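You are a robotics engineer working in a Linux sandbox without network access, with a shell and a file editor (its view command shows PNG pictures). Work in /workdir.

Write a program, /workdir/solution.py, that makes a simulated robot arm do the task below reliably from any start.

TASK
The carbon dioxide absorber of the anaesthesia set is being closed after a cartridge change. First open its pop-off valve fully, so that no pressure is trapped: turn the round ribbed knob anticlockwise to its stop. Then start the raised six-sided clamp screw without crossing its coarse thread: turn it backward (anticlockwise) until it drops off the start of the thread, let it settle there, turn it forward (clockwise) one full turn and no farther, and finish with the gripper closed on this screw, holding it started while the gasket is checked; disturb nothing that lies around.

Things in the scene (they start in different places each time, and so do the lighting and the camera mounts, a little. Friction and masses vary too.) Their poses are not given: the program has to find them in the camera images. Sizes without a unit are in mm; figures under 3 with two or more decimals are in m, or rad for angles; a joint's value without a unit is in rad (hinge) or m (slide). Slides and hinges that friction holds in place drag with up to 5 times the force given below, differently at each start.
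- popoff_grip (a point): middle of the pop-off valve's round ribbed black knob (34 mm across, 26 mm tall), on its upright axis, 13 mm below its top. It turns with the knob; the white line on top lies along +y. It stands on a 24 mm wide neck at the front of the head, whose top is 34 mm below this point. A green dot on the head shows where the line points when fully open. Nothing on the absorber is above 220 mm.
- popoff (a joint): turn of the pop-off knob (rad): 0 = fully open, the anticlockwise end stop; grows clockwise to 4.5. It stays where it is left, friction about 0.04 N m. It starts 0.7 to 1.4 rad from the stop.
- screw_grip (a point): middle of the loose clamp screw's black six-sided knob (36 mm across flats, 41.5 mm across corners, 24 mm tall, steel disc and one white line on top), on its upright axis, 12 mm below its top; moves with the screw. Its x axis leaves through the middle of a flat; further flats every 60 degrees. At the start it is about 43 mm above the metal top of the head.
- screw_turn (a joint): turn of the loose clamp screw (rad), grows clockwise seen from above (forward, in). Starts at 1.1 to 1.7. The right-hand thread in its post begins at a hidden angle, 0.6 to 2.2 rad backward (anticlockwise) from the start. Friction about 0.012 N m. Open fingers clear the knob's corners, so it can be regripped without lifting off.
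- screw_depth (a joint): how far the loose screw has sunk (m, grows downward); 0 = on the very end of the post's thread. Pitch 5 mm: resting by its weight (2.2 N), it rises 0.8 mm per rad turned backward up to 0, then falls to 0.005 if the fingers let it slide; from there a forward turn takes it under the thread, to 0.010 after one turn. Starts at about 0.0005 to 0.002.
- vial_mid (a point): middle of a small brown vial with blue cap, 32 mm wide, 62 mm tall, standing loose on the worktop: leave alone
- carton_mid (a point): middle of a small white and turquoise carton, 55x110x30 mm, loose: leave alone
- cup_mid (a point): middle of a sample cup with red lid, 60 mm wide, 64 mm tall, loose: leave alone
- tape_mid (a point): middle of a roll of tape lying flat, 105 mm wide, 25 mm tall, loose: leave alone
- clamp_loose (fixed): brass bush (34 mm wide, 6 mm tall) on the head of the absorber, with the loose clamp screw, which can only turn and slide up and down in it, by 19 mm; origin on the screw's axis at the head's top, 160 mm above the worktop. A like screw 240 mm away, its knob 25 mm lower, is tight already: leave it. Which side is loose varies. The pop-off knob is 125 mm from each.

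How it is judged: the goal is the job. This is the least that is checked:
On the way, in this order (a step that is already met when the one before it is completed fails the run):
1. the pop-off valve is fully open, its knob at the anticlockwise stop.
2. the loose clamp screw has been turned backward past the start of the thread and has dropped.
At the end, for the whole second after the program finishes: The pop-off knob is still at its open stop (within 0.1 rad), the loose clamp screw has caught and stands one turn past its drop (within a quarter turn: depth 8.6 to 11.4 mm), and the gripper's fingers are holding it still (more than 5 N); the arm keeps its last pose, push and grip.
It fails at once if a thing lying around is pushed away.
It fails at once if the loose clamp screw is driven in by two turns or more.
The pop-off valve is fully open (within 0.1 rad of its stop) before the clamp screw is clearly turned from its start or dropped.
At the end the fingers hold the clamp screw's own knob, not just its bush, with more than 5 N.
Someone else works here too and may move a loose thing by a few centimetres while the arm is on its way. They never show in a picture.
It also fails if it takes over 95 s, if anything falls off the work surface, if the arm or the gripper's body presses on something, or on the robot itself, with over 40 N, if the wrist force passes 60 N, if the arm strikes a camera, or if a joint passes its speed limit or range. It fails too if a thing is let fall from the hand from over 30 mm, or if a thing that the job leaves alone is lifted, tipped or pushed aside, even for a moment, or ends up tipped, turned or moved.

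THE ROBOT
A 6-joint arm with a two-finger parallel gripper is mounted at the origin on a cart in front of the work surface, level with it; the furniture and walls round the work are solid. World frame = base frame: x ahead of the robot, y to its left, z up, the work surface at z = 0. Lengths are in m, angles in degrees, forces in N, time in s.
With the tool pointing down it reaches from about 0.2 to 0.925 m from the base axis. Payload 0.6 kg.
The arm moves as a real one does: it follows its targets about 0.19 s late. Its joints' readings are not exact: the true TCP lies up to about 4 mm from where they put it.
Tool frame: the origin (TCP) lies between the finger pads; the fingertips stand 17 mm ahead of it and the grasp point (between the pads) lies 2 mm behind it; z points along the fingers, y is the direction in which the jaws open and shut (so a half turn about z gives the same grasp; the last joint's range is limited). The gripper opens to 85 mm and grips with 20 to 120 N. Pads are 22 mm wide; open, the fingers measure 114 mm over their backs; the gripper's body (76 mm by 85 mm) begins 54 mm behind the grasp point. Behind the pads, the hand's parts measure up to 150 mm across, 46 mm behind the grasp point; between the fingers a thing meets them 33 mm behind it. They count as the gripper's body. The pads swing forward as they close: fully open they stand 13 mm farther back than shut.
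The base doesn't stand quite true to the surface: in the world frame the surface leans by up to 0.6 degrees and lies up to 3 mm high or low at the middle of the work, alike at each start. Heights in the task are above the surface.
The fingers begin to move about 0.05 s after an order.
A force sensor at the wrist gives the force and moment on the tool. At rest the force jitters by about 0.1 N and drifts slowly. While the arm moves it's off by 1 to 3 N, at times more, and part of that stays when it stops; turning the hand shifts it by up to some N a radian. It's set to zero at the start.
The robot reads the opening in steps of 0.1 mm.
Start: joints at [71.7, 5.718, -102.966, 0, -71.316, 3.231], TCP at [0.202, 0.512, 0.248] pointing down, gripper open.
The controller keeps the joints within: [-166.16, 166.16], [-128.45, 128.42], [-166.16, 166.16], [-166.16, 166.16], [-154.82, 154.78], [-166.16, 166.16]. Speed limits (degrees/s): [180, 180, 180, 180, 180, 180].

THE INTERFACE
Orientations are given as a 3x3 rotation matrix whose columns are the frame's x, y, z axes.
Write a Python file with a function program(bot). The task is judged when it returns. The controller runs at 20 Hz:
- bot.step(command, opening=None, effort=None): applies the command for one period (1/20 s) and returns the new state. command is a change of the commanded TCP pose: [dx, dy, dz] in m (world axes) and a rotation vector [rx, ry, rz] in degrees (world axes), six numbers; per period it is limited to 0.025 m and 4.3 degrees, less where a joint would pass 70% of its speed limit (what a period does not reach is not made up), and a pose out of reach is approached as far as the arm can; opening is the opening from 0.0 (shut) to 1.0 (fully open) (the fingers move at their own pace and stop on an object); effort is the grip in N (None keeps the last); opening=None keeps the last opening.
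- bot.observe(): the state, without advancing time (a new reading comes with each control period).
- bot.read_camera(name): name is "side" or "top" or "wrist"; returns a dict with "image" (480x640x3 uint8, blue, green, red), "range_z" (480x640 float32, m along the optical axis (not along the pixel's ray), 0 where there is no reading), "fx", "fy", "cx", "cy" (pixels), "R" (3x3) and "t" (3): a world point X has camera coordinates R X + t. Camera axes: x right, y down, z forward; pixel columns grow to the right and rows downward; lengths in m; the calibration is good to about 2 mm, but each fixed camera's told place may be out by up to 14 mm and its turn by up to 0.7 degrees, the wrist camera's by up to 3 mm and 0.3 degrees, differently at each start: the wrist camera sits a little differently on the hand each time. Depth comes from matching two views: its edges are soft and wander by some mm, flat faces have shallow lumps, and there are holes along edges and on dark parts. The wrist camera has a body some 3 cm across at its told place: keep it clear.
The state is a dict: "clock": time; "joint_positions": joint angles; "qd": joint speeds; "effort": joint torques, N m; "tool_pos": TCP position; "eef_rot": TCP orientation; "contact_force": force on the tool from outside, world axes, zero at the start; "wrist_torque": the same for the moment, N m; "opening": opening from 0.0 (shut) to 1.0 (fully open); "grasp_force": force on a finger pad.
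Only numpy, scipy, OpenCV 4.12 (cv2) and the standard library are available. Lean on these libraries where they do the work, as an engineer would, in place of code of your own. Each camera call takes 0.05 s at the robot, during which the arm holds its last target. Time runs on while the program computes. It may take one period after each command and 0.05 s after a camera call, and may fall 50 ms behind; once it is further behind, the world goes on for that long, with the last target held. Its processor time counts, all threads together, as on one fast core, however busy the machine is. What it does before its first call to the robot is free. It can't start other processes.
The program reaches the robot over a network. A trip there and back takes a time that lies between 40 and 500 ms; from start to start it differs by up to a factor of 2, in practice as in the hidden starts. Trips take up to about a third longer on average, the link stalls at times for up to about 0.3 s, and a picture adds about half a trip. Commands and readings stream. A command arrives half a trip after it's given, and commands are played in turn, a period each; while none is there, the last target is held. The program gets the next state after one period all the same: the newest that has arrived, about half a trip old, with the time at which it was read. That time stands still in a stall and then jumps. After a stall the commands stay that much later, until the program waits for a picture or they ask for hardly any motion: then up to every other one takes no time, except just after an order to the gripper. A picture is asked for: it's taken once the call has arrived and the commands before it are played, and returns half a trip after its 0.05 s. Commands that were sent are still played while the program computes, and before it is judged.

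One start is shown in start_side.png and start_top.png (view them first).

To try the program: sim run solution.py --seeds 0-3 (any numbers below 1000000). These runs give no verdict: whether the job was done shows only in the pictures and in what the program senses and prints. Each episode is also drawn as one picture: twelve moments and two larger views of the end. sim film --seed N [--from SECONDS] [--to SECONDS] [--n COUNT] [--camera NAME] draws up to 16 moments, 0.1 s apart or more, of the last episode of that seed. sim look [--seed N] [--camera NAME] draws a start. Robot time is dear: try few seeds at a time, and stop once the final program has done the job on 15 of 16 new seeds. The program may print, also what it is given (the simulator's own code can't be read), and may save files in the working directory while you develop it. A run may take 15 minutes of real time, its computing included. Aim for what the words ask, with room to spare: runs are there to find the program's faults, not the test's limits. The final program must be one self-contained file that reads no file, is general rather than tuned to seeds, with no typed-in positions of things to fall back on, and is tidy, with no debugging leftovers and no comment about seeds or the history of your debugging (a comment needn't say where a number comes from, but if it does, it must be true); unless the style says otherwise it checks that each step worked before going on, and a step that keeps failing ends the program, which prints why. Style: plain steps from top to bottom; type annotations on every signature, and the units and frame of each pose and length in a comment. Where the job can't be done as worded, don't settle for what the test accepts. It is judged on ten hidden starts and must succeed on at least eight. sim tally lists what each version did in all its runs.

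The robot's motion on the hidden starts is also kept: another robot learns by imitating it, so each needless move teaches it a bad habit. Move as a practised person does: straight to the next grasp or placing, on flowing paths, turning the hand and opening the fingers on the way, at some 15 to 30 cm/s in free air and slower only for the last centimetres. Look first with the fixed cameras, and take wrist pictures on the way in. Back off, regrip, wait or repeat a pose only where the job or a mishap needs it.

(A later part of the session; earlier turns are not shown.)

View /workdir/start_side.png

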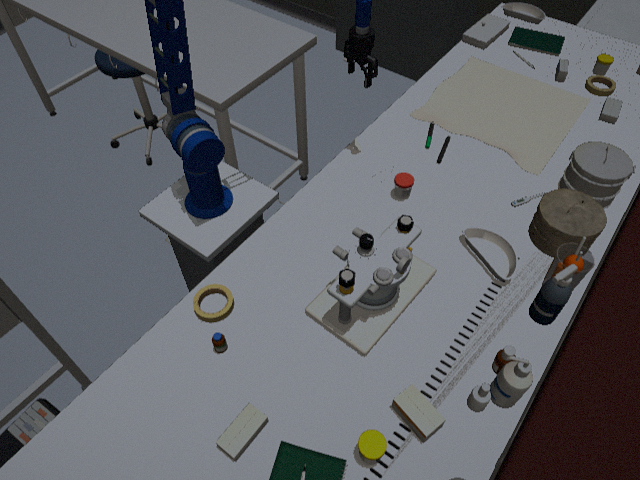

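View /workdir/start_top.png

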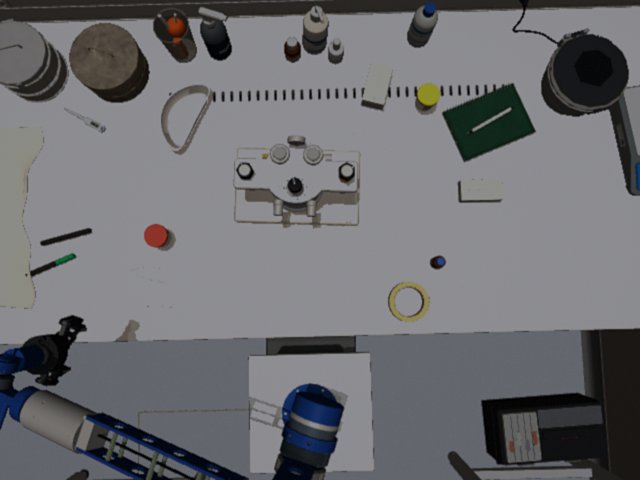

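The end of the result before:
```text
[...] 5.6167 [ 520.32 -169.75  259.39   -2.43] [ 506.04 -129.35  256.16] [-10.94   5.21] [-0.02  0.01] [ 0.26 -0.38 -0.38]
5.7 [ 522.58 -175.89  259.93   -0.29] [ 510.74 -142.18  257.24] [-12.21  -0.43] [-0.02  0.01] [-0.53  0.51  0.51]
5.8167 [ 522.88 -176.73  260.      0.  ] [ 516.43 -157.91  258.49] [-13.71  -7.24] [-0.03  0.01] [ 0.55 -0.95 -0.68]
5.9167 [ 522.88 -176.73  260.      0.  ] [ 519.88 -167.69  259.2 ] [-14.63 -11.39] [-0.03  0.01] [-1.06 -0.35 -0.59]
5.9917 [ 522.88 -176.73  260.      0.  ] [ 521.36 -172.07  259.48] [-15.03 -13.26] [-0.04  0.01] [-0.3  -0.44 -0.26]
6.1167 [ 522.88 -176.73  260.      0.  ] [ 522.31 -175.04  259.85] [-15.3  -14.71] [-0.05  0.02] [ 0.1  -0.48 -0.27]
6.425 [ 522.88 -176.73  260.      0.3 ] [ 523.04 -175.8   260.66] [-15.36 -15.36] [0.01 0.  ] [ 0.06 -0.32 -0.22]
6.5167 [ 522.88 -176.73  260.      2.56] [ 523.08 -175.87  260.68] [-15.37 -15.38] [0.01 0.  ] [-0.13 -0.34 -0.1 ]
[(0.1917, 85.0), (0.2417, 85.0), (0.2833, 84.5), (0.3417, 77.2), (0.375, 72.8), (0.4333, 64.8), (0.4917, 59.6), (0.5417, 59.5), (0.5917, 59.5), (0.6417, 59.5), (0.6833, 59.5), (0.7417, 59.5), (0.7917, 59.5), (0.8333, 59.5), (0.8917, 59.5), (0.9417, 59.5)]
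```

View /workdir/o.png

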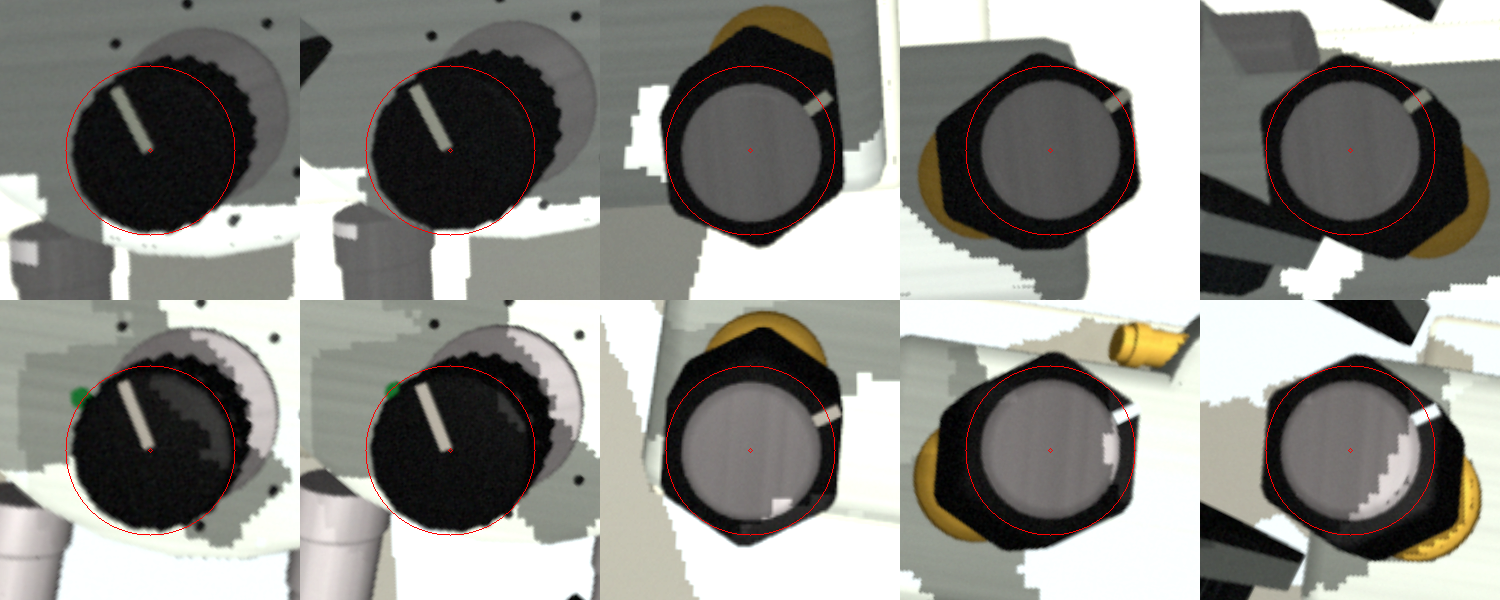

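```bash
cd /workdir; cat > vision_part.py <<'E'
"""Open the absorber's pop-off valve, then start its loose clamp screw by one turn.

Unless a comment says otherwise: positions and lengths are in m in the world frame, forces in N,
and angles in degrees about world z, anticlockwise seen from above. The hand always points down;
its "yaw" is the heading of the tool's x axis.
"""
from __future__ import annotations

import itertools
from typing import Any, NamedTuple

import cv2
import numpy as np
from scipy import ndimage
from scipy.interpolate import BPoly
from scipy.optimize import least_squares

Picture = dict[str, Any]

# The absorber. Heights are in m above the worktop, sizes in m.
VALVE_TOP = 0.207
LOOSE_TOP = 0.216
TIGHT_TOP = 0.191
VALVE_TO_SCREW = 0.125
SCREW_TO_SCREW = 0.240
DISC_RADIUS = 0.014
PITCH = 0.005

# The robot.
PERIOD = 0.05  # s
FULL_OPENING = 0.085  # m between the pads
FINGER_SIDE = 0.0103  # m, tool x of the fingers' side faces as a truly placed wrist camera sees them


class StepFailed(Exception):
    """A step did not work; the message says why."""


class Knob(NamedTuple):
    top: np.ndarray  # m, world: middle of the top face
    line: float  # degrees, world: heading of the white line


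def require(condition: bool, complaint: str) -> None:
    if not condition:
        raise StepFailed(complaint)


def wrap(angle: float, period: float = 360.0) -> float:
    """The angle, less whole periods, that is nearest to zero (degrees)."""
    return (angle + period / 2) % period - period / 2


def heading(vector: np.ndarray) -> float:
    """Heading (degrees) of a world vector."""
    return float(np.degrees(np.arctan2(vector[1], vector[0])))


def up(height: float) -> np.ndarray:
    """World vector of this height (m)."""
    return np.array([0.0, 0.0, height])


# ---------------------------------------------------------------- seeing

def world_points(picture: Picture) -> np.ndarray:
    """The point (m, world) seen at each pixel; NaN where there is no depth."""
    depth = np.where(picture["range_z"] > 0, picture["range_z"], np.nan).astype(np.float32)
    rows, columns = np.indices(depth.shape, dtype=np.float32, sparse=True)
    points = cv2.merge([(columns - float(picture["cx"])) / float(picture["fx"]) * depth,
                        (rows - float(picture["cy"])) / float(picture["fy"]) * depth, depth])
    return cv2.transform(points, np.c_[picture["R"].T, -picture["R"].T @ picture["t"]])


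def point_at_height(picture: Picture, row: float, column: float, height: float) -> np.ndarray:
    """Where a pixel's ray meets the level plane at this height (m, world)."""
    eye = -picture["R"].T @ picture["t"]
    ray = picture["R"].T @ [(column - picture["cx"]) / picture["fx"], (row - picture["cy"]) / picture["fy"], 1.0]
    return eye + ray * (height - eye[2]) / ray[2]


def spokes() -> np.ndarray:
    """Level world unit vectors, one for each degree of heading."""
    angles = np.radians(np.arange(360))
    return np.c_[np.cos(angles), np.sin(angles), np.zeros(360)]


def brightness_around(picture: Picture, centre: np.ndarray, radii: np.ndarray) -> np.ndarray:
    """Brightness by [heading, radius] on level circles (radii in m) round a centre (m, world)."""
    seen = (centre + spokes()[:, None] * radii[:, None]) @ picture["R"].T + picture["t"]  # m, camera frame
    pixels = seen[..., :2] / seen[..., 2:] * [picture["fx"], picture["fy"]] + [picture["cx"], picture["cy"]]
    grey = cv2.cvtColor(picture["image"], cv2.COLOR_BGR2GRAY).astype(np.float32)
    return cv2.remap(grey, pixels.astype(np.float32), None, cv2.INTER_LINEAR)


def find_absorber(picture: Picture) -> tuple[np.ndarray, np.ndarray, float]:
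    """From a fixed camera: the tops of the valve knob and of the loose screw (m, world), and the
    heading (degrees) that the valve's line has when it is fully open."""
    # Knobs are dark spots at about the height of the head.
    heights = world_points(picture)[..., 2]
    grey = cv2.cvtColor(picture["image"], cv2.COLOR_BGR2GRAY)
    surround = cv2.morphologyEx(grey, cv2.MORPH_CLOSE, np.ones((25, 25), np.uint8))
    dark = np.clip((0.55 - grey / (surround + np.float32(1))) / 0.2, 0, 1)
    knob_shape = cv2.getStructuringElement(cv2.MORPH_ELLIPSE, (19, 19)).astype(np.float32)
    score = cv2.GaussianBlur(cv2.filter2D(dark, -1, knob_shape / knob_shape.sum()), (0, 0), 1.5)
    spots = []
    for row, column in np.argwhere((score == cv2.dilate(score, np.ones((21, 21), np.uint8))) & (score > 0.1)):
        patch = heights[max(row - 4, 0):row + 5, max(column - 4, 0):column + 5]
        patch = patch[np.isfinite(patch)]
        if patch.size > 5 and 0.15 < np.median(patch) < 0.25:
            spots.append((np.median(patch), [point_at_height(picture, row, column, top - 0.008) + up(0.008)
                                             for top in (VALVE_TOP, LOOSE_TOP, TIGHT_TOP)]))

    # Three of them make the absorber's triangle; the higher screw is the loose one.
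    triangles = []
    for (_, first), (loose_height, second), (tight_height, third) in itertools.permutations(spots, 3):
        if loose_height > tight_height:
            valve, loose, tight = first[0], second[1], third[2]
            sides = np.linalg.norm(np.array([valve - loose, valve - tight, loose - tight])[:, :2], axis=1)
            misfit = np.linalg.norm(sides - [VALVE_TO_SCREW, VALVE_TO_SCREW, SCREW_TO_SCREW])  # m
            if misfit < 0.018 and valve[0] < (loose[0] + tight[0]) / 2:
                triangles.append((misfit, valve, loose, tight))
    require(bool(triangles), "the absorber's three knobs are not in view")
    _, valve, loose, tight = min(triangles, key=lambda triangle: triangle[0])

    # The green dot lies to the valve's left, parallel to the line through the screws.
    return valve, loose, heading((loose - tight) * np.sign(loose[1] - tight[1]))


def wrist_mount_error(picture: Picture, state: dict[str, Any]) -> np.ndarray:
    """How far (m, camera frame) the wrist camera sees the resting fingers from where they are."""
    points = world_points(picture)[picture["range_z"] < 0.2]
    x, y, z = ((points - state["tool_pos"]) @ state["eef_rot"]).T  # m, tool frame
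    half_gap = state["opening"] * FULL_OPENING / 2
    errors = []
    for side in (-1, 1):
        pad = (abs(x) < 0.006) & (abs(side * y - half_gap) < 0.006) & (abs(z + 0.012) < 0.010)
        require(pad.sum() > 20, "the wrist camera does not see the finger pads")
        pad_y = np.median(y[pad])
        flank = (abs(x - FINGER_SIDE) < 0.007) & (abs(side * (y - pad_y) - 0.004) < 0.002) & (abs(z + 0.008) < 0.012)
        require(flank.sum() > 20, "the wrist camera does not see the fingers' sides")
        errors.append([np.median(x[flank]) - FINGER_SIDE, pad_y - side * half_gap, 0.0])
    return picture["R"] @ state["eef_rot"] @ np.mean(errors, axis=0)


def knob_top(picture: Picture, guess: np.ndarray) -> np.ndarray:
    """From depth: the middle of the level knob top near a guess (both m, world)."""
    points = world_points(picture)
    height = points[..., 2]
    near = (np.hypot(points[..., 0] - guess[0], points[..., 1] - guess[1]) < 0.055) & (abs(height - guess[2]) < 0.012)
    require(near.sum() > 800, "there is no knob where one was expected")
    level = near & (abs(height - np.median(height[near])) < 0.003)
    outlines, _ = cv2.findContours(cv2.morphologyEx(level.astype(np.uint8), cv2.MORPH_CLOSE, np.ones((5, 5), np.uint8)),
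                                   cv2.RETR_EXTERNAL, cv2.CHAIN_APPROX_SIMPLE)
    largest = cv2.fillPoly(np.zeros(level.shape, np.uint8), [max(outlines, key=cv2.contourArea)])
    face = points[level & (largest > 0)]
    moments = cv2.moments(cv2.convexHull(face[:, :2] * 1000))  # mm
    require(600 < moments["m00"] < 1500, "what was taken for a knob has the wrong size")
    middle = np.array([moments["m10"], moments["m01"]]) / moments["m00"] / 1000
    return np.r_[middle, np.median(face[np.linalg.norm(face[:, :2] - middle, axis=1) < 0.011, 2])]


def see_valve(picture: Picture, guess: np.ndarray) -> Knob:
    """The valve knob in a wrist picture, given a guess of its top (m, world)."""
    top = knob_top(picture, guess)
    radii = np.arange(0.002, 0.0135, 0.0002)
    brightness = brightness_around(picture, top, radii)
    rough = np.argmax(np.median(brightness, axis=1))
    offsets = spokes()[:, None, :2] * radii[:, None]  # m, world axes, from the middle
    strip = (offsets @ spokes()[rough, :2] > 0) & (abs(offsets @ spokes()[rough - 90, :2]) < 0.003)
    white, black = np.median(brightness[rough]), np.median(brightness)
    require(white > black + 10, "the valve's white line is not to be seen")
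    stroke = offsets[strip & (brightness > (white + black) / 2)].astype(np.float32)
    along = cv2.fitLine(stroke, cv2.DIST_L2, 0, 1e-5, 1e-3).ravel()
    return Knob(top, rough + wrap(heading(along) - rough, 180))


def see_screw(picture: Picture, guess: np.ndarray) -> Knob:
    """The screw's knob in a wrist picture, given a guess of its top (m, world). The line points at a corner."""
    top = knob_top(picture, guess)
    radii = np.arange(DISC_RADIUS - 0.003, DISC_RADIUS + 0.003, 0.0001)
    slope = ndimage.gaussian_filter1d(brightness_around(picture, top, radii), 3, axis=1, order=1)
    rim = spokes()[:, :2] * radii[np.argmin(slope, axis=1), None] * 1000  # mm, world axes, from the middle
    circle = least_squares(lambda c: np.linalg.norm(rim - c[:2], axis=1) - c[2], [0, 0, DISC_RADIUS * 1000],
                           loss="cauchy", f_scale=0.2)
    require(np.mean(abs(circle.fun) < 0.4) > 0.4, "the screw's steel disc is not to be seen")
    top[:2] += circle.x[:2] / 1000
    ring = np.median(brightness_around(picture, top, np.linspace(0.015, 0.0172, 9)), axis=1)
    narrow = ndimage.white_tophat(ring, size=17, mode="wrap")
    require(narrow.max() > 8, "the screw's white line is not to be seen")
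    return Knob(top, float(np.argmax(ndimage.gaussian_filter1d(narrow, 3, mode="wrap"))))
E
cat > t.py <<'E'
from vision_part import *
import pickle,glob,time
np.set_printoptions(precision=4,suppress=True)
for f in sorted(glob.glob('data/p_*')):
    d=pickle.load(open(f,'rb')); t=time.time(); print(find_absorber(d['top']),time.time()-t)
    try: print(' side',find_absorber(d['side']))
    except Exception as e: print(e)
    print(d['s']['eef_rot'].T@d['wrist']['R'].T@wrist_mount_error(d['wrist'],d['s']))
for f in sorted(glob.glob('data/q_*')):
    d=pickle.load(open(f,'rb')); v,l,h=find_absorber(d['top']); print(v,l,h)
    for i,(c,s) in enumerate(d['w']):
        t=time.time();print(see_valve(c,v) if i<2 else see_screw(c,l),time.time()-t)
E
python3 t.py
cat > harness.py <<'E'

# ---- development recorder
import pickle as _pk
_program = program
class _Rec:
    def __init__(s,b): s.b=b; s.log=[]; s.pics=[]; s.cum=np.zeros(6); s.op=1; s.s0=b.observe()
    def step(s,c,opening=None,effort=None):
        st=s.b.step(c,opening,effort); s.cum=s.cum+np.array(c); s.op=s.op if opening is None else opening; s.log.append((s.cum,s.op,st)); return st
    def observe(s): return s.b.observe()
    def read_camera(s,n):
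        p=s.b.read_camera(n); s.pics.append((n,dict(p),s.b.observe())); return p
def program(bot):
    r=_Rec(bot)
    try: _program(r)
    finally:
        r.read_camera('wrist')
        n='data/r_%d.pkl'%int(abs(r.pics[0][1]['t'][0])*1e7); print(n)
        _pk.dump(dict(log=r.log,pics=r.pics,s0=r.s0),open(n,'wb'))
E
cat > exp_part.py <<'E'

def program(bot):
    v,l,h=find_absorber(bot.read_camera('top')); w=bot.read_camera('wrist'); s=bot.observe(); err=wrist_mount_error(w,s)
    cur=np.r_[s['tool_pos'],heading(s['eef_rot'][:,0])]
    def pic():
        p=dict(bot.read_camera('wrist')); p['t']=p['t']+err; return p
    def go(g,T,op=None,wait=0,eff=None,lin=False):
        nonlocal cur
        a=cur.copy(); n=int(T*20)
        for i in range(1,n+1+wait):
            t=min(i/n,1); x=a+(np.array(g)-a)*(t if lin else 3*t*t-2*t**3); e=x-cur; cur=x
            s=bot.step([*e[:3],0,0,e[3]],op,eff)
    go([*(v+up(.06)),-30],2.8,.65,3)
    k=see_valve(pic(),v); turn=wrap(h-k.line); print(k,turn)
    go([*(k.top-up(.009)),-30],.8,wait=4)
    go(cur,.7,0,eff=25)
    go(cur+[0,0,0,turn+8],1.6,wait=10)
    go(cur,.4,.65); print(see_valve(pic(),v),h)
    go(cur+[0,0,.06,0],.5); go([*(l+up(.045)),0],1,wait=3)
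    k=see_screw(pic(),l); print(k); y=heading(l)-10; y+=wrap(k.line-y,60)
    go([*(k.top-up(.010)),y],.8,wait=4)
    go(cur,.8,0,eff=25)
    go(cur-[0,0,.001,0],.4,wait=10)
    go(cur+[0,0,.005*135/360,135],3.4,wait=10,lin=True)
    print(see_screw(pic(),l))
    go(cur,.5,.56);print(see_screw(pic(),l))
    go(cur-[0,0,.003,0],.4,wait=3)
    go(cur,.6,0)
    go(cur-[0,0,.005*240/360,240],4,wait=10);print(see_screw(pic(),l-up(.006)))
E
cat vision_part.py exp_part.py harness.py > exp.py
cat > dump.py <<'E'
import pickle,sys,numpy as np
d=pickle.load(open(sys.argv[1],'rb')); a,b,st=float(sys.argv[2]),float(sys.argv[3]),int(sys.argv[4]); s0=d['s0']
yaw=lambda s:s['joint_positions'][0]-s['joint_positions'][5]
f=lambda v,p=1:' '.join('%6.*f'%(p,x) for x in v)
for c,op,s in d['log'][::st]:
    if a<=s['clock']<=b: print('%5.2f'%s['clock'],'cmd',f([*(c[:3]+s0['tool_pos'])*1e3,c[5]+yaw(s0)]),'|',f([*s['tool_pos']*1e3,yaw(s)]),'|F',f(s['contact_force']),'|T',f(s['wrist_torque'],2),'|',f([op*85,s['opening']*85,s['grasp_force']]))
E
```

```text
(array([0.5087, 0.088 , 0.207 ]), array([ 0.5699, -0.0119,  0.216 ]), 105.94007955202026) 0.03503561019897461
 side (array([0.5305, 0.0532, 0.207 ]), array([ 0.6029, -0.0555,  0.216 ]), 107.95149869324439)
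[-0.0002 -0.0023  0.    ]
(array([ 0.5374, -0.034 ,  0.207 ]), array([ 0.5285, -0.1582,  0.216 ]), 69.83065131095165) 0.020868301391601562
the absorber's three knobs are not in view
[-0.0005  0.0007  0.    ]
(array([ 0.5092, -0.0315,  0.207 ]), array([0.5709, 0.073 , 0.216 ]), 74.11061021309017) 0.01968693733215332
the absorber's three knobs are not in view
[-0.0013  0.      0.    ]
[ 0.4808 -0.0595  0.207 ] [ 0.5229 -0.1767  0.216 ] 92.97418174583402
Traceback (most recent call last):
  File "/workdir/t.py", line 12, in <module>
    t=time.time();print(see_valve(c,v) if i<2 else see_screw(c,l),time.time()-t)
                        ~~~~~~~~~^^^^^
  File "/workdir/vision_part.py", line 165, in see_valve
    top = knob_top(picture, guess)
  File "/workdir/vision_part.py", line 155, in knob_top
    largest = cv2.fillPoly(np.zeros(level.shape, np.uint8), [max(outlines, key=cv2.contourArea)])
cv2.error: OpenCV(4.12.0) :-1: error: (-5:Bad argument) in function 'fillPoly'
> Overload resolution failed:
>  - fillPoly() missing required argument 'color' (pos 3)
>  - fillPoly() missing required argument 'color' (pos 3)
```

```bash
cd /workdir; sed -i 's/\[max(outlines, key=cv2.contourArea)\])/[max(outlines, key=cv2.contourArea)], 1)/' vision_part.py
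python3 - <<'E'
import pickle,glob,numpy as np
s=open('vision_part.py').read()
s=s.replace("            spots.append(","            print('   ',row,column,round(float(score[row,column]),2),np.median(patch),np.nanpercentile(heights[max(row-10,0):row+11,max(column-10,0):column+11],85))\n            spots.append(").replace("    require(bool(triangles)","    print([(round(t[0],4),t[2].round(3)) for t in triangles])\n    require(bool(triangles)")
g={'__name__':'__main__'};exec(s,g)
for f in sorted(glob.glob('data/[pq]_*')):
    print(f); print(g['find_absorber'](pickle.load(open(f,'rb'))['top']))
E
python3 t.py
```

```text
data/p_3210.pkl
    156 254 0.32 0.1889745 0.1884647
    170 312 0.47 0.2068538 0.2071333
    198 269 0.71 0.1994084 0.1987972
    201 217 0.4 0.18549533 0.1856246
[(np.float64(0.0121), array([ 0.57 , -0.012,  0.216]))]
(array([0.50865187, 0.08800503, 0.207     ]), array([ 0.56986007, -0.01193773,  0.216     ]), 105.94007955202026)
data/p_4209.pkl
    0 219 0.31 0.15803479 0.16362354
    0 329 0.15 0.15150389 0.15442578
    0 539 0.88 0.18922955 0.18948554
    161 341 0.26 0.18747476 0.19444712
    173 282 0.41 0.19629762 0.19516249
    203 326 0.7 0.20760936 0.20765604
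    206 380 0.46 0.21448828 0.21380141
    403 322 0.92 0.19345799 0.29345742
[(np.float64(0.0032), array([ 0.529, -0.158,  0.216]))]
(array([ 0.53741726, -0.03403505,  0.207     ]), array([ 0.52852636, -0.15815305,  0.216     ]), 69.83065131095165)
data/p_6571.pkl
    0 26 0.61 0.19066277 0.19416632
    0 206 0.72 0.16306579 0.17339268
    2 62 0.59 0.18515268 0.19049732
    67 603 0.29 0.15668955 0.15763034
    169 330 0.23 0.20132664 0.2071844
    185 274 0.46 0.20068993 0.20129791
    210 319 0.71 0.21088096 0.21082217
    212 376 0.46 0.17676704 0.22205941
[(np.float64(0.0159), array([0.571, 0.073, 0.216]))]
(array([ 0.50917136, -0.03148538,  0.207     ]), array([0.57087593, 0.0729792 , 0.216     ]), 74.11061021309017)
data/q_11978.pkl
    56 597 0.21 0.1602385 0.16338639
    70 584 0.2 0.1590581 0.16235347
    70 612 0.27 0.15685809 0.16006121
    173 325 0.24 0.20263529 0.19605139
    199 378 0.42 0.22439364 0.22341907
    207 277 0.32 0.2011705 0.20037335
    218 328 0.62 0.2139134 0.21202578
[(np.float64(0.0022), array([ 0.523, -0.177,  0.216]))]
(array([ 0.4807651 , -0.05953927,  0.207     ]), array([ 0.52288409, -0.17672758,  0.216     ]), 92.97418174583402)
data/q_2544.pkl
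    0 18 0.59 0.16903163 0.17399609
    0 84 0.68 0.17163344 0.172906
    0 153 0.65 0.16339019 0.16832975
    0 223 0.62 0.1619182 0.16464771
    0 521 0.89 0.15786728 0.15952736
    152 285 0.24 0.17806472 0.1670443
    174 231 0.4 0.19808163 0.19800182
    189 330 0.33 0.17529431 0.17455867
    195 279 0.63 0.18648705 0.18327712
    393 308 0.91 0.2163824 0.26910454
[(np.float64(0.0062), array([0.596, 0.169, 0.216]))]
(array([0.54438787, 0.05750311, 0.207     ]), array([0.5955585, 0.1687327, 0.216    ]), 81.00951017368135)
(array([0.5087, 0.088 , 0.207 ]), array([ 0.5699, -0.0119,  0.216 ]), 105.94007955202026) 0.026085853576660156
 side (array([0.5305, 0.0532, 0.207 ]), array([ 0.6029, -0.0555,  0.216 ]), 107.95149869324439)
[-0.0002 -0.0023  0.    ]
(array([ 0.5374, -0.034 ,  0.207 ]), array([ 0.5285, -0.1582,  0.216 ]), 69.83065131095165) 0.023195743560791016
the absorber's three knobs are not in view
[-0.0005  0.0007  0.    ]
(array([ 0.5092, -0.0315,  0.207 ]), array([0.5709, 0.073 , 0.216 ]), 74.11061021309017) 0.019327640533447266
the absorber's three knobs are not in view
[-0.0013  0.      0.    ]
[ 0.4808 -0.0595  0.207 ] [ 0.5229 -0.1767  0.216 ] 92.97418174583402
Knob(top=array([ 0.4822, -0.0505,  0.2081]), line=np.float64(26.91419219970703)) 0.009962797164916992
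Knob(top=array([ 0.482 , -0.0507,  0.2081]), line=np.float64(26.887332916259766)) 0.00897836685180664
Knob(top=array([ 0.5229, -0.1683,  0.2179]), line=306.0) 0.01863837242126465
Knob(top=array([ 0.5215, -0.1677,  0.2178]), line=306.0) 0.012827873229980469
Knob(top=array([ 0.5218, -0.1693,  0.2179]), line=307.0) 0.012262821197509766
[0.5444 0.0575 0.207 ] [0.5956 0.1687 0.216 ] 81.00951017368135
Knob(top=array([0.5481, 0.0572, 0.2061]), line=np.float64(22.13106918334961)) 0.008423805236816406
Knob(top=array([0.5486, 0.0567, 0.2064]), line=np.float64(20.7811336517334)) 0.008672714233398438
Knob(top=array([0.601 , 0.1712, 0.2171]), line=295.0) 0.011307239532470703
Knob(top=array([0.5975, 0.1745, 0.2171]), line=295.0) 0.01114344596862793
Knob(top=array([0.5966, 0.1696, 0.2171]), line=296.0) 0.012012004852294922
```

```bash
cd /workdir; python3 - <<'E'
s=open('vision_part.py').read()
a=s.index("    dark = np.clip"); b=s.index("    # Three of them")
s=s[:a]+'''    dark = np.clip((0.5 - grey / (surround + np.float32(1))) / 0.25, 0, 1)
    filled = cv2.morphologyEx(dark, cv2.MORPH_CLOSE, cv2.getStructuringElement(cv2.MORPH_ELLIPSE, (15, 15)))
    score = cv2.GaussianBlur(filled, (0, 0), 6)
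    spots = []
    for row, column in np.argwhere((score == cv2.dilate(score, np.ones((21, 21), np.uint8))) & (score > 0.08)):
        patch = heights[max(row - 10, 0):row + 11, max(column - 10, 0):column + 11]
        patch = patch[np.isfinite(patch)]
        if patch.size > 100 and 0.15 < (height := np.percentile(patch, 80)) < 0.25:
            spots.append((height, [point_at_height(picture, row, column, top - 0.008) + up(0.008)
                                   for top in (VALVE_TOP, LOOSE_TOP, TIGHT_TOP)]))

'''+s[b:]
open('vision_part.py','w').write(s)
E
cat > tc.py <<'E'
import pickle,glob,numpy as np,sys
s=open(sys.argv[1]).read()
s=s.replace("                triangles.append(","                print('   misfit %.4f dh %.4f'%(misfit,loose_height-tight_height),end='')\n                triangles.append(")
g={'__name__':'__main__'};exec(s,g);np.set_printoptions(precision=3,suppress=True)
for f in sorted(glob.glob('data/[pqr]_*')):
    d=pickle.load(open(f,'rb')); print('',f,g['find_absorber'](d['top'] if 'top' in d else d['pics'][0][1]))
E
python3 tc.py vision_part.py; cat vision_part.py exp_part.py harness.py > exp.py; sim run exp.py --seeds 2; python3 dump.py $(ls -t data/r_*|head -1) 3.5 30 2
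```

```text
   misfit 0.0094 dh 0.0223 data/p_3210.pkl (array([0.488, 0.079, 0.207]), array([ 0.577, -0.017,  0.216]), 107.75164617749198)
   misfit 0.0133 dh 0.0180 data/p_4209.pkl (array([ 0.516, -0.029,  0.207]), array([ 0.526, -0.158,  0.216]), 69.3130309674234)
   misfit 0.0118 dh 0.0232 data/p_6571.pkl (array([ 0.492, -0.031,  0.207]), array([ 0.506, -0.154,  0.216]), 73.19262562183711)
   misfit 0.0057 dh 0.0223 data/q_11978.pkl (array([ 0.464, -0.062,  0.207]), array([ 0.521, -0.177,  0.216]), 93.60371350945071)
   misfit 0.0095 dh 0.0229 data/q_2544.pkl (array([0.521, 0.06 , 0.207]), array([0.596, 0.169, 0.216]), 81.00951017368135)
seed 2: stopped at 17.12 s: the program stopped with an error, or used up its computing time (17.12 s)
  peaks (forces smoothed over 0.04 s; joint_speed as a share of its limit): {'wrist_N': 13.79, 'joint_speed': 0.37}
  printed:
    Traceback (most recent call last):
      File "/workdir/exp.py", line 234, in program
        try: _program(r)
             ~~~~~~~~^^^
      File "/workdir/exp.py", line 216, in program
        print(see_screw(pic(),l))
              ~~~~~~~~~^^^^^^^^^
      File "/workdir/exp.py", line 180, in see_screw
        top = knob_top(picture, guess)
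      File "/workdir/exp.py", line 158, in knob_top
        require(600 < moments["m00"] < 1500, "what was taken for a knob has the wrong size")
        ~~~~~~~^^^^^^^^^^^^^^^^^^^^^^^^^^^^^^^^^^^^^^^^^^^^^^^^^^^^^^^^^^^^^^^^^^^^^^^^^^^^^
      File "/workdir/exp.py", line 46, in require
        raise StepFailed(complaint)
    program.StepFailed: what was taken for a knob has the wrong size
    Knob(top=array([ 0.49835636, -0.02820924,  0.20688397]), line=np.float64(5.930704116821289)) 67.26192150501583
    Knob(top=array([ 0.49846704, -0.02854052,  0.2070545 ]), line=np.float64(73.41477966308594)) 73.19262562183711
    Knob(top=array([ 0.49723504, -0.15288625,  0.21583271]), line=297.0)
    data/r_65716.pkl
seed 2 drawn, picture: /workdir/pics/film_6_2.png
1 run
 3.67 cmd  492.7  -30.8  264.0  -30.0 |  492.3  -29.7  267.7  -29.9 |F   -0.6   -0.6    0.3 |T  -0.02  -0.01  -0.01 |   55.2   55.2    0.0
 3.76 cmd  493.4  -30.5  256.2  -30.0 |  492.5  -29.8  267.7  -29.9 |F   -0.8   -0.3    0.3 |T   0.02  -0.01   0.01 |   55.2   55.2    0.0
 3.88 cmd  494.3  -30.1  245.1  -30.0 |  493.4  -29.9  266.5  -30.0 |F   -0.7   -0.1    1.0 |T  -0.01  -0.01  -0.01 |   55.2   55.2    0.0
 3.98 cmd  495.4  -29.6  232.4  -30.0 |  494.0  -29.9  261.8  -30.0 |F   -0.5    0.1    0.5 |T   0.01  -0.00  -0.01 |   55.2   55.2    0.0
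 4.05 cmd  496.5  -29.1  219.7  -30.0 |  494.3  -29.9  255.6  -30.0 |F    0.5   -0.9   -0.1 |T  -0.00  -0.00  -0.00 |   55.2   55.2    0.0
 4.17 cmd  497.4  -28.6  208.7  -30.0 |  495.0  -29.8  242.5  -30.1 |F   -2.0   -0.2    0.5 |T   0.02  -0.01  -0.01 |   55.2   55.2    0.0
 4.25 cmd  498.1  -28.3  200.8  -30.0 |  495.7  -29.5  233.6  -30.1 |F   -0.2   -0.1    0.3 |T  -0.00  -0.01  -0.01 |   55.2   55.2    0.0
 4.38 cmd  498.4  -28.2  197.9  -30.0 |  496.8  -28.8  218.8  -30.0 |F   -1.1   -0.4    0.1 |T  -0.02  -0.01  -0.01 |   55.2   55.2    0.0
 4.47 cmd  498.4  -28.2  197.9  -30.0 |  497.4  -28.3  209.7  -30.0 |F   -0.9    0.4    0.0 |T  -0.00  -0.01  -0.01 |   55.2   55.2    0.0
 4.58 cmd  498.4  -28.2  197.9  -30.0 |  497.9  -27.9  202.7  -30.0 |F   -0.5    0.2    0.2 |T  -0.02  -0.01   0.00 |   55.2   55.2    0.0
 4.67 cmd  498.4  -28.2  197.9  -30.0 |  498.3  -27.7  200.2  -30.0 |F   -0.5   -0.4    0.3 |T   0.00   0.00   0.01 |    0.0   55.2    0.0
 4.73 cmd  498.4  -28.2  197.9  -30.0 |  498.5  -27.7  199.6  -30.0 |F   -0.2   -0.4    0.4 |T   0.01  -0.00   0.01 |    0.0   55.2    0.0
 4.73 cmd  498.4  -28.2  197.9  -30.0 |  498.5  -27.7  199.6  -30.0 |F   -0.2   -0.4    0.4 |T   0.01  -0.00   0.01 |    0.0   55.2    0.0
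 4.97 cmd  498.4  -28.2  197.9  -30.0 |  498.5  -28.1  199.3  -30.0 |F   -3.7   -1.1    6.4 |T  -0.02   0.58   0.01 |    0.0   32.1   27.6
 5.08 cmd  498.4  -28.2  197.9  -30.0 |  498.5  -28.1  199.3  -30.0 |F   -3.6   -1.1    6.5 |T  -0.08   0.52  -0.00 |    0.0   32.1   27.7
 5.17 cmd  498.4  -28.2  197.9  -30.0 |  498.5  -28.1  199.3  -30.0 |F   -3.6   -1.0    6.4 |T  -0.09   0.53  -0.01 |    0.0   32.1   27.6
 5.28 cmd  498.4  -28.2  197.9  -30.0 |  498.5  -28.1  199.3  -30.0 |F   -3.6   -1.3    6.5 |T  -0.10   0.53   0.00 |    0.0   32.1   27.6
 5.38 cmd  498.4  -28.2  197.9  -29.2 |  498.5  -28.1  199.3  -30.0 |F   -3.5   -1.0    6.5 |T  -0.09   0.53   0.02 |    0.0   32.1   27.6
 5.47 cmd  498.4  -28.2  197.9  -26.8 |  498.5  -28.1  199.3  -30.0 |F   -3.5   -1.2    6.5 |T  -0.08   0.52   0.00 |    0.0   32.1   27.6
 5.57 cmd  498.4  -28.2  197.9  -23.1 |  498.5  -28.1  199.3  -29.7 |F   -3.7   -1.0    6.6 |T  -0.12   0.54  -0.13 |    0.0   32.1   27.7
 5.67 cmd  498.4  -28.2  197.9  -18.2 |  498.5  -28.1  199.3  -28.3 |F   -3.5   -1.5    6.5 |T  -0.13   0.55  -0.15 |    0.0   32.1   27.7
 5.78 cmd  498.4  -28.2  197.9  -12.5 |  498.5  -28.1  199.3  -25.8 |F   -3.7   -2.1    7.2 |T  -0.20   0.55  -0.13 |    0.0   32.1   27.7
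 5.88 cmd  498.4  -28.2  197.9   -6.2 |  498.5  -28.1  199.3  -22.1 |F   -3.8   -2.9    6.9 |T  -0.29   0.57  -0.14 |    0.0   32.1   27.7
 5.97 cmd  498.4  -28.2  197.9    0.6 |  498.5  -28.1  199.3  -17.8 |F   -4.6   -2.4    6.7 |T  -0.41   0.59  -0.15 |    0.0   32.1   27.7
 6.08 cmd  498.4  -28.2  197.9    7.6 |  498.5  -28.1  199.3  -11.8 |F   -4.8   -3.0    7.3 |T  -0.48   0.63  -0.17 |    0.0   32.1   27.7
 6.15 cmd  498.4  -28.2  197.9   14.7 |  498.4  -28.2  199.3   -7.2 |F   -4.2   -2.7    6.4 |T  -0.51   0.62  -0.17 |    0.0   32.1   27.7
 6.28 cmd  498.4  -28.2  197.9   21.4 |  498.4  -28.2  199.3    1.0 |F   -4.0   -4.8    6.1 |T  -0.58   0.62  -0.16 |    0.0   32.1   27.6
 6.36 cmd  498.4  -28.2  197.9   27.8 |  498.5  -28.2  199.3    6.7 |F   -4.5   -3.1    5.9 |T  -0.61   0.58  -0.16 |    0.0   32.1   27.6
 6.47 cmd  498.4  -28.2  197.9   33.5 |  498.5  -28.3  199.3   14.2 |F   -3.5   -3.3    6.1 |T  -0.65   0.53  -0.16 |    0.0   32.1   27.6
 6.58 cmd  498.4  -28.2  197.9   38.3 |  498.5  -28.3  199.4   21.4 |F   -2.7   -4.3    4.7 |T  -0.70   0.44  -0.14 |    0.0   32.1   27.5
 6.67 cmd  498.4  -28.2  197.9   42.0 |  498.5  -28.4  199.4   27.5 |F   -3.1   -4.5    4.5 |T  -0.76   0.40  -0.15 |    0.0   32.1   27.5
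 6.78 cmd  498.4  -28.2  197.9   44.4 |  498.5  -28.4  199.4   33.0 |F   -2.3   -3.9    4.8 |T  -0.77   0.35  -0.16 |    0.0   32.1   27.4
 6.87 cmd  498.4  -28.2  197.9   45.3 |  498.5  -28.4  199.4   37.3 |F   -2.4   -4.2    5.6 |T  -0.81   0.33  -0.14 |    0.0   32.1   27.4
 6.97 cmd  498.4  -28.2  197.9   45.3 |  499.0  -28.0  199.3   40.9 |F   -0.9   -2.0    3.2 |T  -0.19  -0.03  -0.95 |    0.0   32.1   27.2
 7.08 cmd  498.4  -28.2  197.9   45.3 |  499.0  -27.9  199.3   43.1 |F   -0.3   -1.5    2.8 |T  -0.21   0.03  -0.99 |    0.0   32.1   27.3
 7.17 cmd  498.4  -28.2  197.9   45.3 |  499.1  -27.9  199.3   44.2 |F    0.1   -1.4    2.6 |T  -0.17  -0.02  -0.92 |    0.0   32.1   27.2
 7.28 cmd  498.4  -28.2  197.9   45.3 |  499.1  -27.8  199.3   44.8 |F   -0.1   -1.5    4.4 |T  -0.14  -0.10  -0.98 |    0.0   32.1   27.4
 7.37 cmd  498.4  -28.2  197.9   45.3 |  499.1  -27.9  199.2   45.0 |F   -0.9   -2.2    4.9 |T  -0.35   0.06  -1.00 |    0.0   32.1   27.4
 7.47 cmd  498.4  -28.2  197.9   45.3 |  499.1  -27.8  199.2   45.1 |F   -0.4   -1.4    5.7 |T  -0.20  -0.01  -0.96 |   55.2   32.1   27.5
 7.58 cmd  498.4  -28.2  197.9   45.3 |  498.8  -27.7  198.8   45.5 |F   -0.4    0.1    0.1 |T   0.01   0.02  -0.03 |   55.2   35.5    0.0
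 7.67 cmd  498.4  -28.2  197.9   45.3 |  498.1  -27.5  197.8   45.5 |F   -0.2   -0.4    0.0 |T   0.02   0.02  -0.00 |   55.2   50.1    0.0
 7.77 cmd  498.4  -28.2  197.9   45.3 |  498.0  -27.5  197.7   45.4 |F   -0.2   -0.2   -0.1 |T  -0.01  -0.01   0.00 |   55.2   55.2    0.0
 8.07 cmd  498.4  -28.2  204.1   45.3 |  498.0  -27.5  197.7   45.3 |F   -0.3   -0.2    0.2 |T   0.00   0.00  -0.01 |   55.2   55.2    0.0
 8.19 cmd  498.4  -28.2  219.0   45.3 |  498.2  -27.5  198.1   45.3 |F    0.1   -0.3   -0.3 |T  -0.02   0.00  -0.02 |   55.2   55.2    0.0
 8.28 cmd  498.4  -28.2  236.8   45.3 |  498.0  -27.5  200.6   45.3 |F   -0.5   -0.3   -0.7 |T  -0.01   0.00  -0.01 |   55.2   55.2    0.0
 8.39 cmd  498.4  -28.2  251.6   45.3 |  498.0  -27.5  210.7   45.3 |F    0.5   -0.3   -1.1 |T   0.01   0.00  -0.02 |   55.2   55.2    0.0
 8.49 cmd  498.4  -28.2  257.9   45.3 |  498.6  -27.5  225.5   45.3 |F    0.6   -1.4   -0.7 |T  -0.00   0.02  -0.01 |   55.2   55.2    0.0
 8.57 cmd  498.6  -31.7  258.0   44.0 |  499.1  -27.5  238.7   45.3 |F    0.2   -0.9   -0.7 |T   0.01   0.00  -0.01 |   55.2   55.2    0.0
 8.68 cmd  499.2  -41.2  258.2   40.6 |  499.5  -27.5  251.3   45.2 |F    0.2    0.1    0.5 |T   0.01   0.00   0.01 |   55.2   55.2    0.0
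 8.78 cmd  500.1  -55.3  258.5   35.5 |  499.3  -28.6  255.9   44.7 |F   -0.0   -0.4   -0.0 |T   0.02   0.01   0.01 |   55.2   55.2    0.0
 8.88 cmd  501.1  -72.3  259.0   29.3 |  499.0  -33.9  257.8   42.8 |F   -0.3    0.3   -0.2 |T   0.05   0.01   0.00 |   55.2   55.2    0.0
 8.98 cmd  502.3  -90.9  259.4   22.6 |  499.5  -43.5  258.9   39.3 |F   -0.5   -0.1    0.4 |T   0.01   0.00   0.01 |   55.2   55.2    0.0
 9.09 cmd  503.5 -109.5  259.9   15.9 |  500.5  -58.3  259.6   34.0 |F   -0.4   -0.7   -0.1 |T  -0.01   0.02  -0.01 |   55.2   55.2    0.0
 9.19 cmd  504.5 -126.5  260.3    9.8 |  501.6  -74.2  260.1   28.3 |F    0.6    0.4   -1.0 |T   0.01   0.01  -0.02 |   55.2   55.2    0.0
 9.29 cmd  505.4 -140.6  260.7    4.7 |  502.7  -91.5  260.5   22.1 |F    0.2   -0.3    0.1 |T  -0.01  -0.01   0.01 |   55.2   55.2    0.0
 9.38 cmd  506.0 -150.1  260.9    1.3 |  503.7 -107.5  260.9   16.3 |F   -0.6   -0.4    0.5 |T  -0.00  -0.01  -0.01 |   55.2   55.2    0.0
 9.48 cmd  506.2 -153.6  261.0    0.0 |  504.7 -123.8  261.3   10.5 |F   -0.5   -0.3   -0.6 |T  -0.02  -0.00  -0.01 |   55.2   55.2    0.0
 9.59 cmd  506.2 -153.6  261.0    0.0 |  505.5 -138.1  261.6    5.5 |F   -0.2   -1.4   -0.3 |T  -0.04  -0.00   0.01 |   55.2   55.2    0.0
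 9.97 cmd  506.1 -153.6  260.4   -0.0 |  506.3 -152.4  261.8    0.2 |F   -0.3   -0.6   -0.2 |T   0.00  -0.01   0.01 |   55.2   55.2    0.0
10.08 cmd  505.4 -153.5  255.9   -0.3 |  506.4 -152.5  261.8    0.1 |F   -0.4   -0.3   -0.1 |T   0.02   0.00   0.00 |   55.2   55.2    0.0
10.18 cmd  504.1 -153.4  248.2   -0.7 |  506.5 -152.6  261.5    0.0 |F   -0.6   -0.6   -0.1 |T   0.01  -0.00  -0.00 |   55.2   55.2    0.0
10.28 cmd  502.6 -153.3  238.6   -1.2 |  506.7 -152.8  259.6   -0.1 |F   -0.2   -0.6   -0.0 |T  -0.00   0.01  -0.00 |   55.2   55.2    0.0
10.38 cmd  500.9 -153.2  228.3   -1.8 |  505.7 -152.8  254.6   -0.4 |F   -0.8   -0.7    0.5 |T  -0.00  -0.00  -0.01 |   55.2   55.2    0.0
10.47 cmd  499.3 -153.0  218.6   -2.3 |  504.3 -152.8  247.0   -0.8 |F   -0.8   -0.5   -0.1 |T  -0.00  -0.01   0.00 |   55.2   55.2    0.0
10.58 cmd  498.1 -153.0  210.9   -2.7 |  502.5 -152.7  236.9   -1.3 |F    0.0   -0.5    0.1 |T   0.00   0.01   0.00 |   55.2   55.2    0.0
10.68 cmd  497.3 -152.9  206.4   -3.0 |  500.8 -152.6  227.3   -1.9 |F   -0.1    0.1   -0.3 |T   0.01   0.02   0.01 |   55.2   55.2    0.0
10.78 cmd  497.2 -152.9  205.8   -3.0 |  499.4 -152.5  219.2   -2.3 |F   -0.1   -0.3   -0.0 |T   0.01  -0.01  -0.01 |   55.2   55.2    0.0
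10.88 cmd  497.2 -152.9  205.8   -3.0 |  498.2 -152.4  212.0   -2.7 |F   -0.9   -0.8   -0.1 |T   0.02  -0.02  -0.01 |   55.2   55.2    0.0
10.98 cmd  497.2 -152.9  205.8   -3.0 |  497.6 -152.3  208.6   -2.9 |F   -0.2   -0.4   -0.1 |T   0.00  -0.00   0.00 |    0.0   55.2    0.0
11.07 cmd  497.2 -152.9  205.8   -3.0 |  497.6 -152.3  207.5   -2.9 |F   -0.5   -0.7    0.2 |T   0.01   0.00  -0.02 |    0.0   55.2    0.0
11.18 cmd  497.2 -152.9  205.8   -3.0 |  497.7 -152.4  207.1   -3.0 |F   -0.2   -0.6    0.1 |T  -0.00  -0.01  -0.01 |    0.0   44.6    0.0
11.26 cmd  497.2 -152.9  205.8   -3.0 |  497.6 -152.5  207.1   -3.0 |F   -0.8   -0.9    4.9 |T   0.12   0.13  -0.00 |    0.0   35.3   32.6
11.38 cmd  497.2 -152.9  205.8   -3.0 |  497.6 -152.5  207.1   -3.0 |F   -0.8   -0.6    3.5 |T   0.13   0.11   0.01 |    0.0   35.3   32.3
11.48 cmd  497.2 -152.9  205.8   -3.0 |  497.6 -152.5  207.1   -3.0 |F   -1.0   -0.7    3.7 |T   0.12   0.16   0.02 |    0.0   35.3   32.3
11.58 cmd  497.2 -152.9  205.8   -3.0 |  497.7 -152.5  207.1   -3.0 |F   -1.1   -0.8    3.8 |T   0.13   0.21   0.01 |    0.0   35.3   32.3
11.68 cmd  497.2 -152.9  205.8   -3.0 |  497.7 -152.5  207.0   -3.0 |F   -1.5   -0.9    4.7 |T   0.09   0.22   0.01 |    0.0   35.3   32.4
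11.78 cmd  497.2 -152.9  205.8   -3.0 |  497.7 -152.5  207.0   -3.0 |F   -1.3   -0.8    5.3 |T   0.10   0.23   0.01 |    0.0   35.3   32.5
11.88 cmd  497.2 -152.9  205.5   -3.0 |  497.7 -152.5  207.0   -3.0 |F   -1.3   -0.7    5.6 |T   0.10   0.24   0.02 |    0.0   35.3   32.5
11.98 cmd  497.2 -152.9  205.1   -3.0 |  497.7 -152.5  207.0   -3.0 |F   -1.4   -0.7    5.6 |T   0.12   0.26   0.02 |    0.0   35.3   32.5
12.07 cmd  497.2 -152.9  204.9   -3.0 |  497.7 -152.5  207.0   -3.0 |F   -1.6   -0.7    6.1 |T   0.14   0.29   0.01 |    0.0   35.3   32.6
12.18 cmd  497.2 -152.9  204.8   -3.0 |  497.7 -152.5  207.0   -3.0 |F   -1.9   -0.4    7.2 |T   0.17   0.37   0.02 |    0.0   35.3   32.7
12.28 cmd  497.2 -152.9  204.8   -3.0 |  497.7 -152.5  206.9   -3.0 |F   -2.4   -0.4    8.2 |T   0.22   0.44   0.02 |    0.0   35.3   32.9
12.38 cmd  497.2 -152.9  204.8   -3.0 |  497.7 -152.5  206.9   -3.0 |F   -2.6   -0.1    8.7 |T   0.26   0.48   0.03 |    0.0   35.3   32.9
12.48 cmd  497.2 -152.9  204.8   -3.0 |  497.7 -152.5  206.9   -3.0 |F   -2.7   -0.1    8.9 |T   0.27   0.53   0.03 |    0.0   35.3   33.0
12.57 cmd  497.2 -152.9  204.8   -3.0 |  497.7 -152.5  206.9   -3.0 |F   -2.7   -0.1    9.1 |T   0.25   0.54   0.01 |    0.0   35.3   33.0
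12.68 cmd  497.2 -152.9  204.9   -1.0 |  497.7 -152.5  206.9   -3.0 |F   -2.9   -0.1    9.1 |T   0.27   0.52   0.02 |    0.0   35.3   33.0
12.78 cmd  497.2 -152.9  204.9    3.0 |  497.7 -152.5  206.9   -3.0 |F   -2.8   -0.1    9.1 |T   0.26   0.55   0.03 |    0.0   35.3   33.0
12.88 cmd  497.2 -152.9  205.0    6.9 |  497.7 -152.5  206.9   -2.2 |F   -2.7    0.3    9.1 |T   0.16   0.55  -0.04 |    0.0   35.3   33.1
12.98 cmd  497.2 -152.9  205.0   10.9 |  497.7 -152.5  206.9    0.2 |F   -2.6   -0.5    8.8 |T  -0.02   0.58  -0.08 |    0.0   35.3   33.1
13.08 cmd  497.2 -152.9  205.1   14.9 |  497.7 -152.5  206.9    3.5 |F   -2.7    0.3    9.4 |T  -0.02   0.61  -0.10 |    0.0   35.3   33.2
13.18 cmd  497.2 -152.9  205.1   18.8 |  497.7 -152.5  207.0    7.2 |F   -3.0    0.1   10.1 |T   0.03   0.61  -0.10 |    0.0   35.3   33.3
13.28 cmd  497.2 -152.9  205.2   22.8 |  497.7 -152.5  207.0   11.0 |F   -3.0    1.6   11.5 |T   0.10   0.62  -0.08 |    0.0   35.3   33.4
13.38 cmd  497.2 -152.9  205.2   26.8 |  497.7 -152.5  207.0   14.6 |F   -3.1    0.8   11.9 |T   0.34   0.64  -0.04 |    0.0   35.3   33.5
13.48 cmd  497.2 -152.9  205.3   30.8 |  497.7 -152.5  207.0   18.9 |F   -3.1    1.1   12.4 |T   0.07   0.59  -0.09 |    0.0   35.3   33.5
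13.57 cmd  497.2 -152.9  205.3   34.7 |  497.7 -152.5  207.1   22.6 |F   -3.6    0.8   12.5 |T   0.34   0.62  -0.03 |    0.0   35.3   33.6
13.68 cmd  497.2 -152.9  205.4   38.7 |  497.7 -152.5  207.1   26.5 |F   -2.8    1.2   12.5 |T   0.19   0.61  -0.07 |    0.0   35.3   33.6
13.76 cmd  497.2 -152.9  205.5   42.7 |  497.7 -152.5  207.1   29.8 |F   -3.1    1.2   12.2 |T   0.24   0.62  -0.08 |    0.0   35.3   33.5
13.88 cmd  497.2 -152.9  205.5   46.6 |  497.8 -152.5  207.2   34.8 |F   -3.3    2.2   12.9 |T   0.24   0.65  -0.11 |    0.0   35.3   33.6
13.98 cmd  497.2 -152.9  205.6   50.6 |  497.7 -152.5  207.2   38.8 |F   -3.8    1.1   13.3 |T   0.24   0.64  -0.01 |    0.0   35.3   33.7
14.07 cmd  497.2 -152.9  205.6   54.6 |  497.8 -152.5  207.3   42.4 |F   -3.1    1.9   13.3 |T   0.26   0.61  -0.09 |    0.0   35.3   33.6
14.18 cmd  497.2 -152.9  205.7   58.5 |  497.7 -152.5  207.3   46.7 |F   -3.1    1.8   13.3 |T   0.28   0.59  -0.08 |    0.0   35.3   33.6
14.28 cmd  497.2 -152.9  205.7   62.5 |  497.7 -152.5  207.3   50.3 |F   -3.7    2.2   12.6 |T   0.32   0.64  -0.07 |    0.0   35.3   33.6
14.38 cmd  497.2 -152.9  205.8   66.5 |  497.7 -152.5  207.4   54.6 |F   -3.1    2.1   12.5 |T   0.29   0.59  -0.10 |    0.0   35.3   33.6
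14.48 cmd  497.2 -152.9  205.8   70.5 |  497.7 -152.5  207.4   58.6 |F   -3.8    1.5   13.5 |T   0.28   0.60  -0.08 |    0.0   35.3   33.6
14.57 cmd  497.2 -152.9  205.9   74.4 |  497.7 -152.5  207.4   62.2 |F   -3.9    2.9   13.3 |T   0.31   0.57  -0.09 |    0.0   35.3   33.6
14.68 cmd  497.2 -152.9  206.0   78.4 |  497.7 -152.4  207.5   66.5 |F   -3.3    2.1   12.9 |T   0.29   0.54  -0.06 |    0.0   35.3   33.6
14.78 cmd  497.2 -152.9  206.0   82.4 |  497.7 -152.4  207.5   70.5 |F   -3.8    2.3   12.4 |T   0.30   0.53  -0.08 |    0.0   35.3   33.5
14.88 cmd  497.2 -152.9  206.1   86.3 |  497.7 -152.4  207.4   74.5 |F   -3.3    2.1   11.8 |T   0.28   0.51  -0.07 |    0.0   35.3   33.5
14.98 cmd  497.2 -152.9  206.1   90.3 |  497.7 -152.4  207.4   78.5 |F   -3.9    2.1   11.5 |T   0.25   0.48  -0.07 |    0.0   35.3   33.4
15.08 cmd  497.2 -152.9  206.2   94.3 |  497.7 -152.4  207.4   82.4 |F   -3.7    1.9   11.8 |T   0.23   0.47  -0.04 |    0.0   35.3   33.4
15.18 cmd  497.2 -152.9  206.2   98.3 |  497.7 -152.4  207.4   86.4 |F   -3.3    2.5   10.7 |T   0.24   0.39  -0.06 |    0.0   35.3   33.4
15.28 cmd  497.2 -152.9  206.3  102.2 |  497.7 -152.4  207.4   90.0 |F   -3.3    2.3   10.3 |T   0.28   0.38  -0.08 |    0.0   35.3   33.3
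15.38 cmd  497.2 -152.9  206.3  106.2 |  497.7 -152.4  207.3   94.0 |F   -3.0    2.7   10.2 |T   0.28   0.29  -0.09 |    0.0   35.3   33.2
15.48 cmd  497.2 -152.9  206.4  110.2 |  497.6 -152.4  206.9   98.3 |F   -0.4    0.4    4.7 |T   0.02  -0.09  -0.01 |    0.0   35.3   32.5
15.57 cmd  497.2 -152.9  206.5  114.1 |  497.6 -152.3  206.1  102.0 |F    1.3   -0.4   -2.1 |T  -0.13  -0.55  -0.00 |    0.0   35.3   31.6
15.68 cmd  497.2 -152.9  206.5  118.1 |  497.6 -152.3  205.8  105.9 |F    2.4   -0.2   -3.1 |T  -0.16  -0.62   0.00 |    0.0   35.3   31.5
15.78 cmd  497.2 -152.9  206.6  122.1 |  497.6 -152.3  205.8  110.2 |F    1.5   -0.1   -1.9 |T  -0.11  -0.56   0.01 |    0.0   35.3   31.6
15.88 cmd  497.2 -152.9  206.6  126.0 |  497.6 -152.3  205.8  113.9 |F    1.4   -0.0   -1.8 |T  -0.06  -0.52  -0.00 |    0.0   35.3   31.6
15.97 cmd  497.2 -152.9  206.7  130.0 |  497.6 -152.3  205.8  117.9 |F    1.8   -0.6   -2.0 |T  -0.10  -0.50  -0.03 |    0.0   35.3   31.6
16.08 cmd  497.2 -152.9  206.7  132.0 |  497.5 -152.3  205.8  122.2 |F    1.2    0.0   -2.0 |T  -0.07  -0.51  -0.02 |    0.0   35.3   31.6
16.18 cmd  497.2 -152.9  206.7  132.0 |  497.5 -152.3  205.8  126.1 |F    1.4   -0.1   -2.2 |T  -0.05  -0.57  -0.02 |    0.0   35.3   31.6
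16.27 cmd  497.2 -152.9  206.7  132.0 |  497.5 -152.3  205.8  129.0 |F    1.5   -0.8   -2.3 |T  -0.08  -0.53  -0.02 |    0.0   35.3   31.6
16.38 cmd  497.2 -152.9  206.7  132.0 |  497.5 -152.2  205.8  130.7 |F    2.3   -0.6   -2.4 |T  -0.08  -0.68  -0.01 |    0.0   35.3   31.6
16.48 cmd  497.2 -152.9  206.7  132.0 |  497.5 -152.2  205.9  131.5 |F    3.1   -0.6   -2.6 |T  -0.08  -0.85  -0.04 |    0.0   35.3   31.6
```

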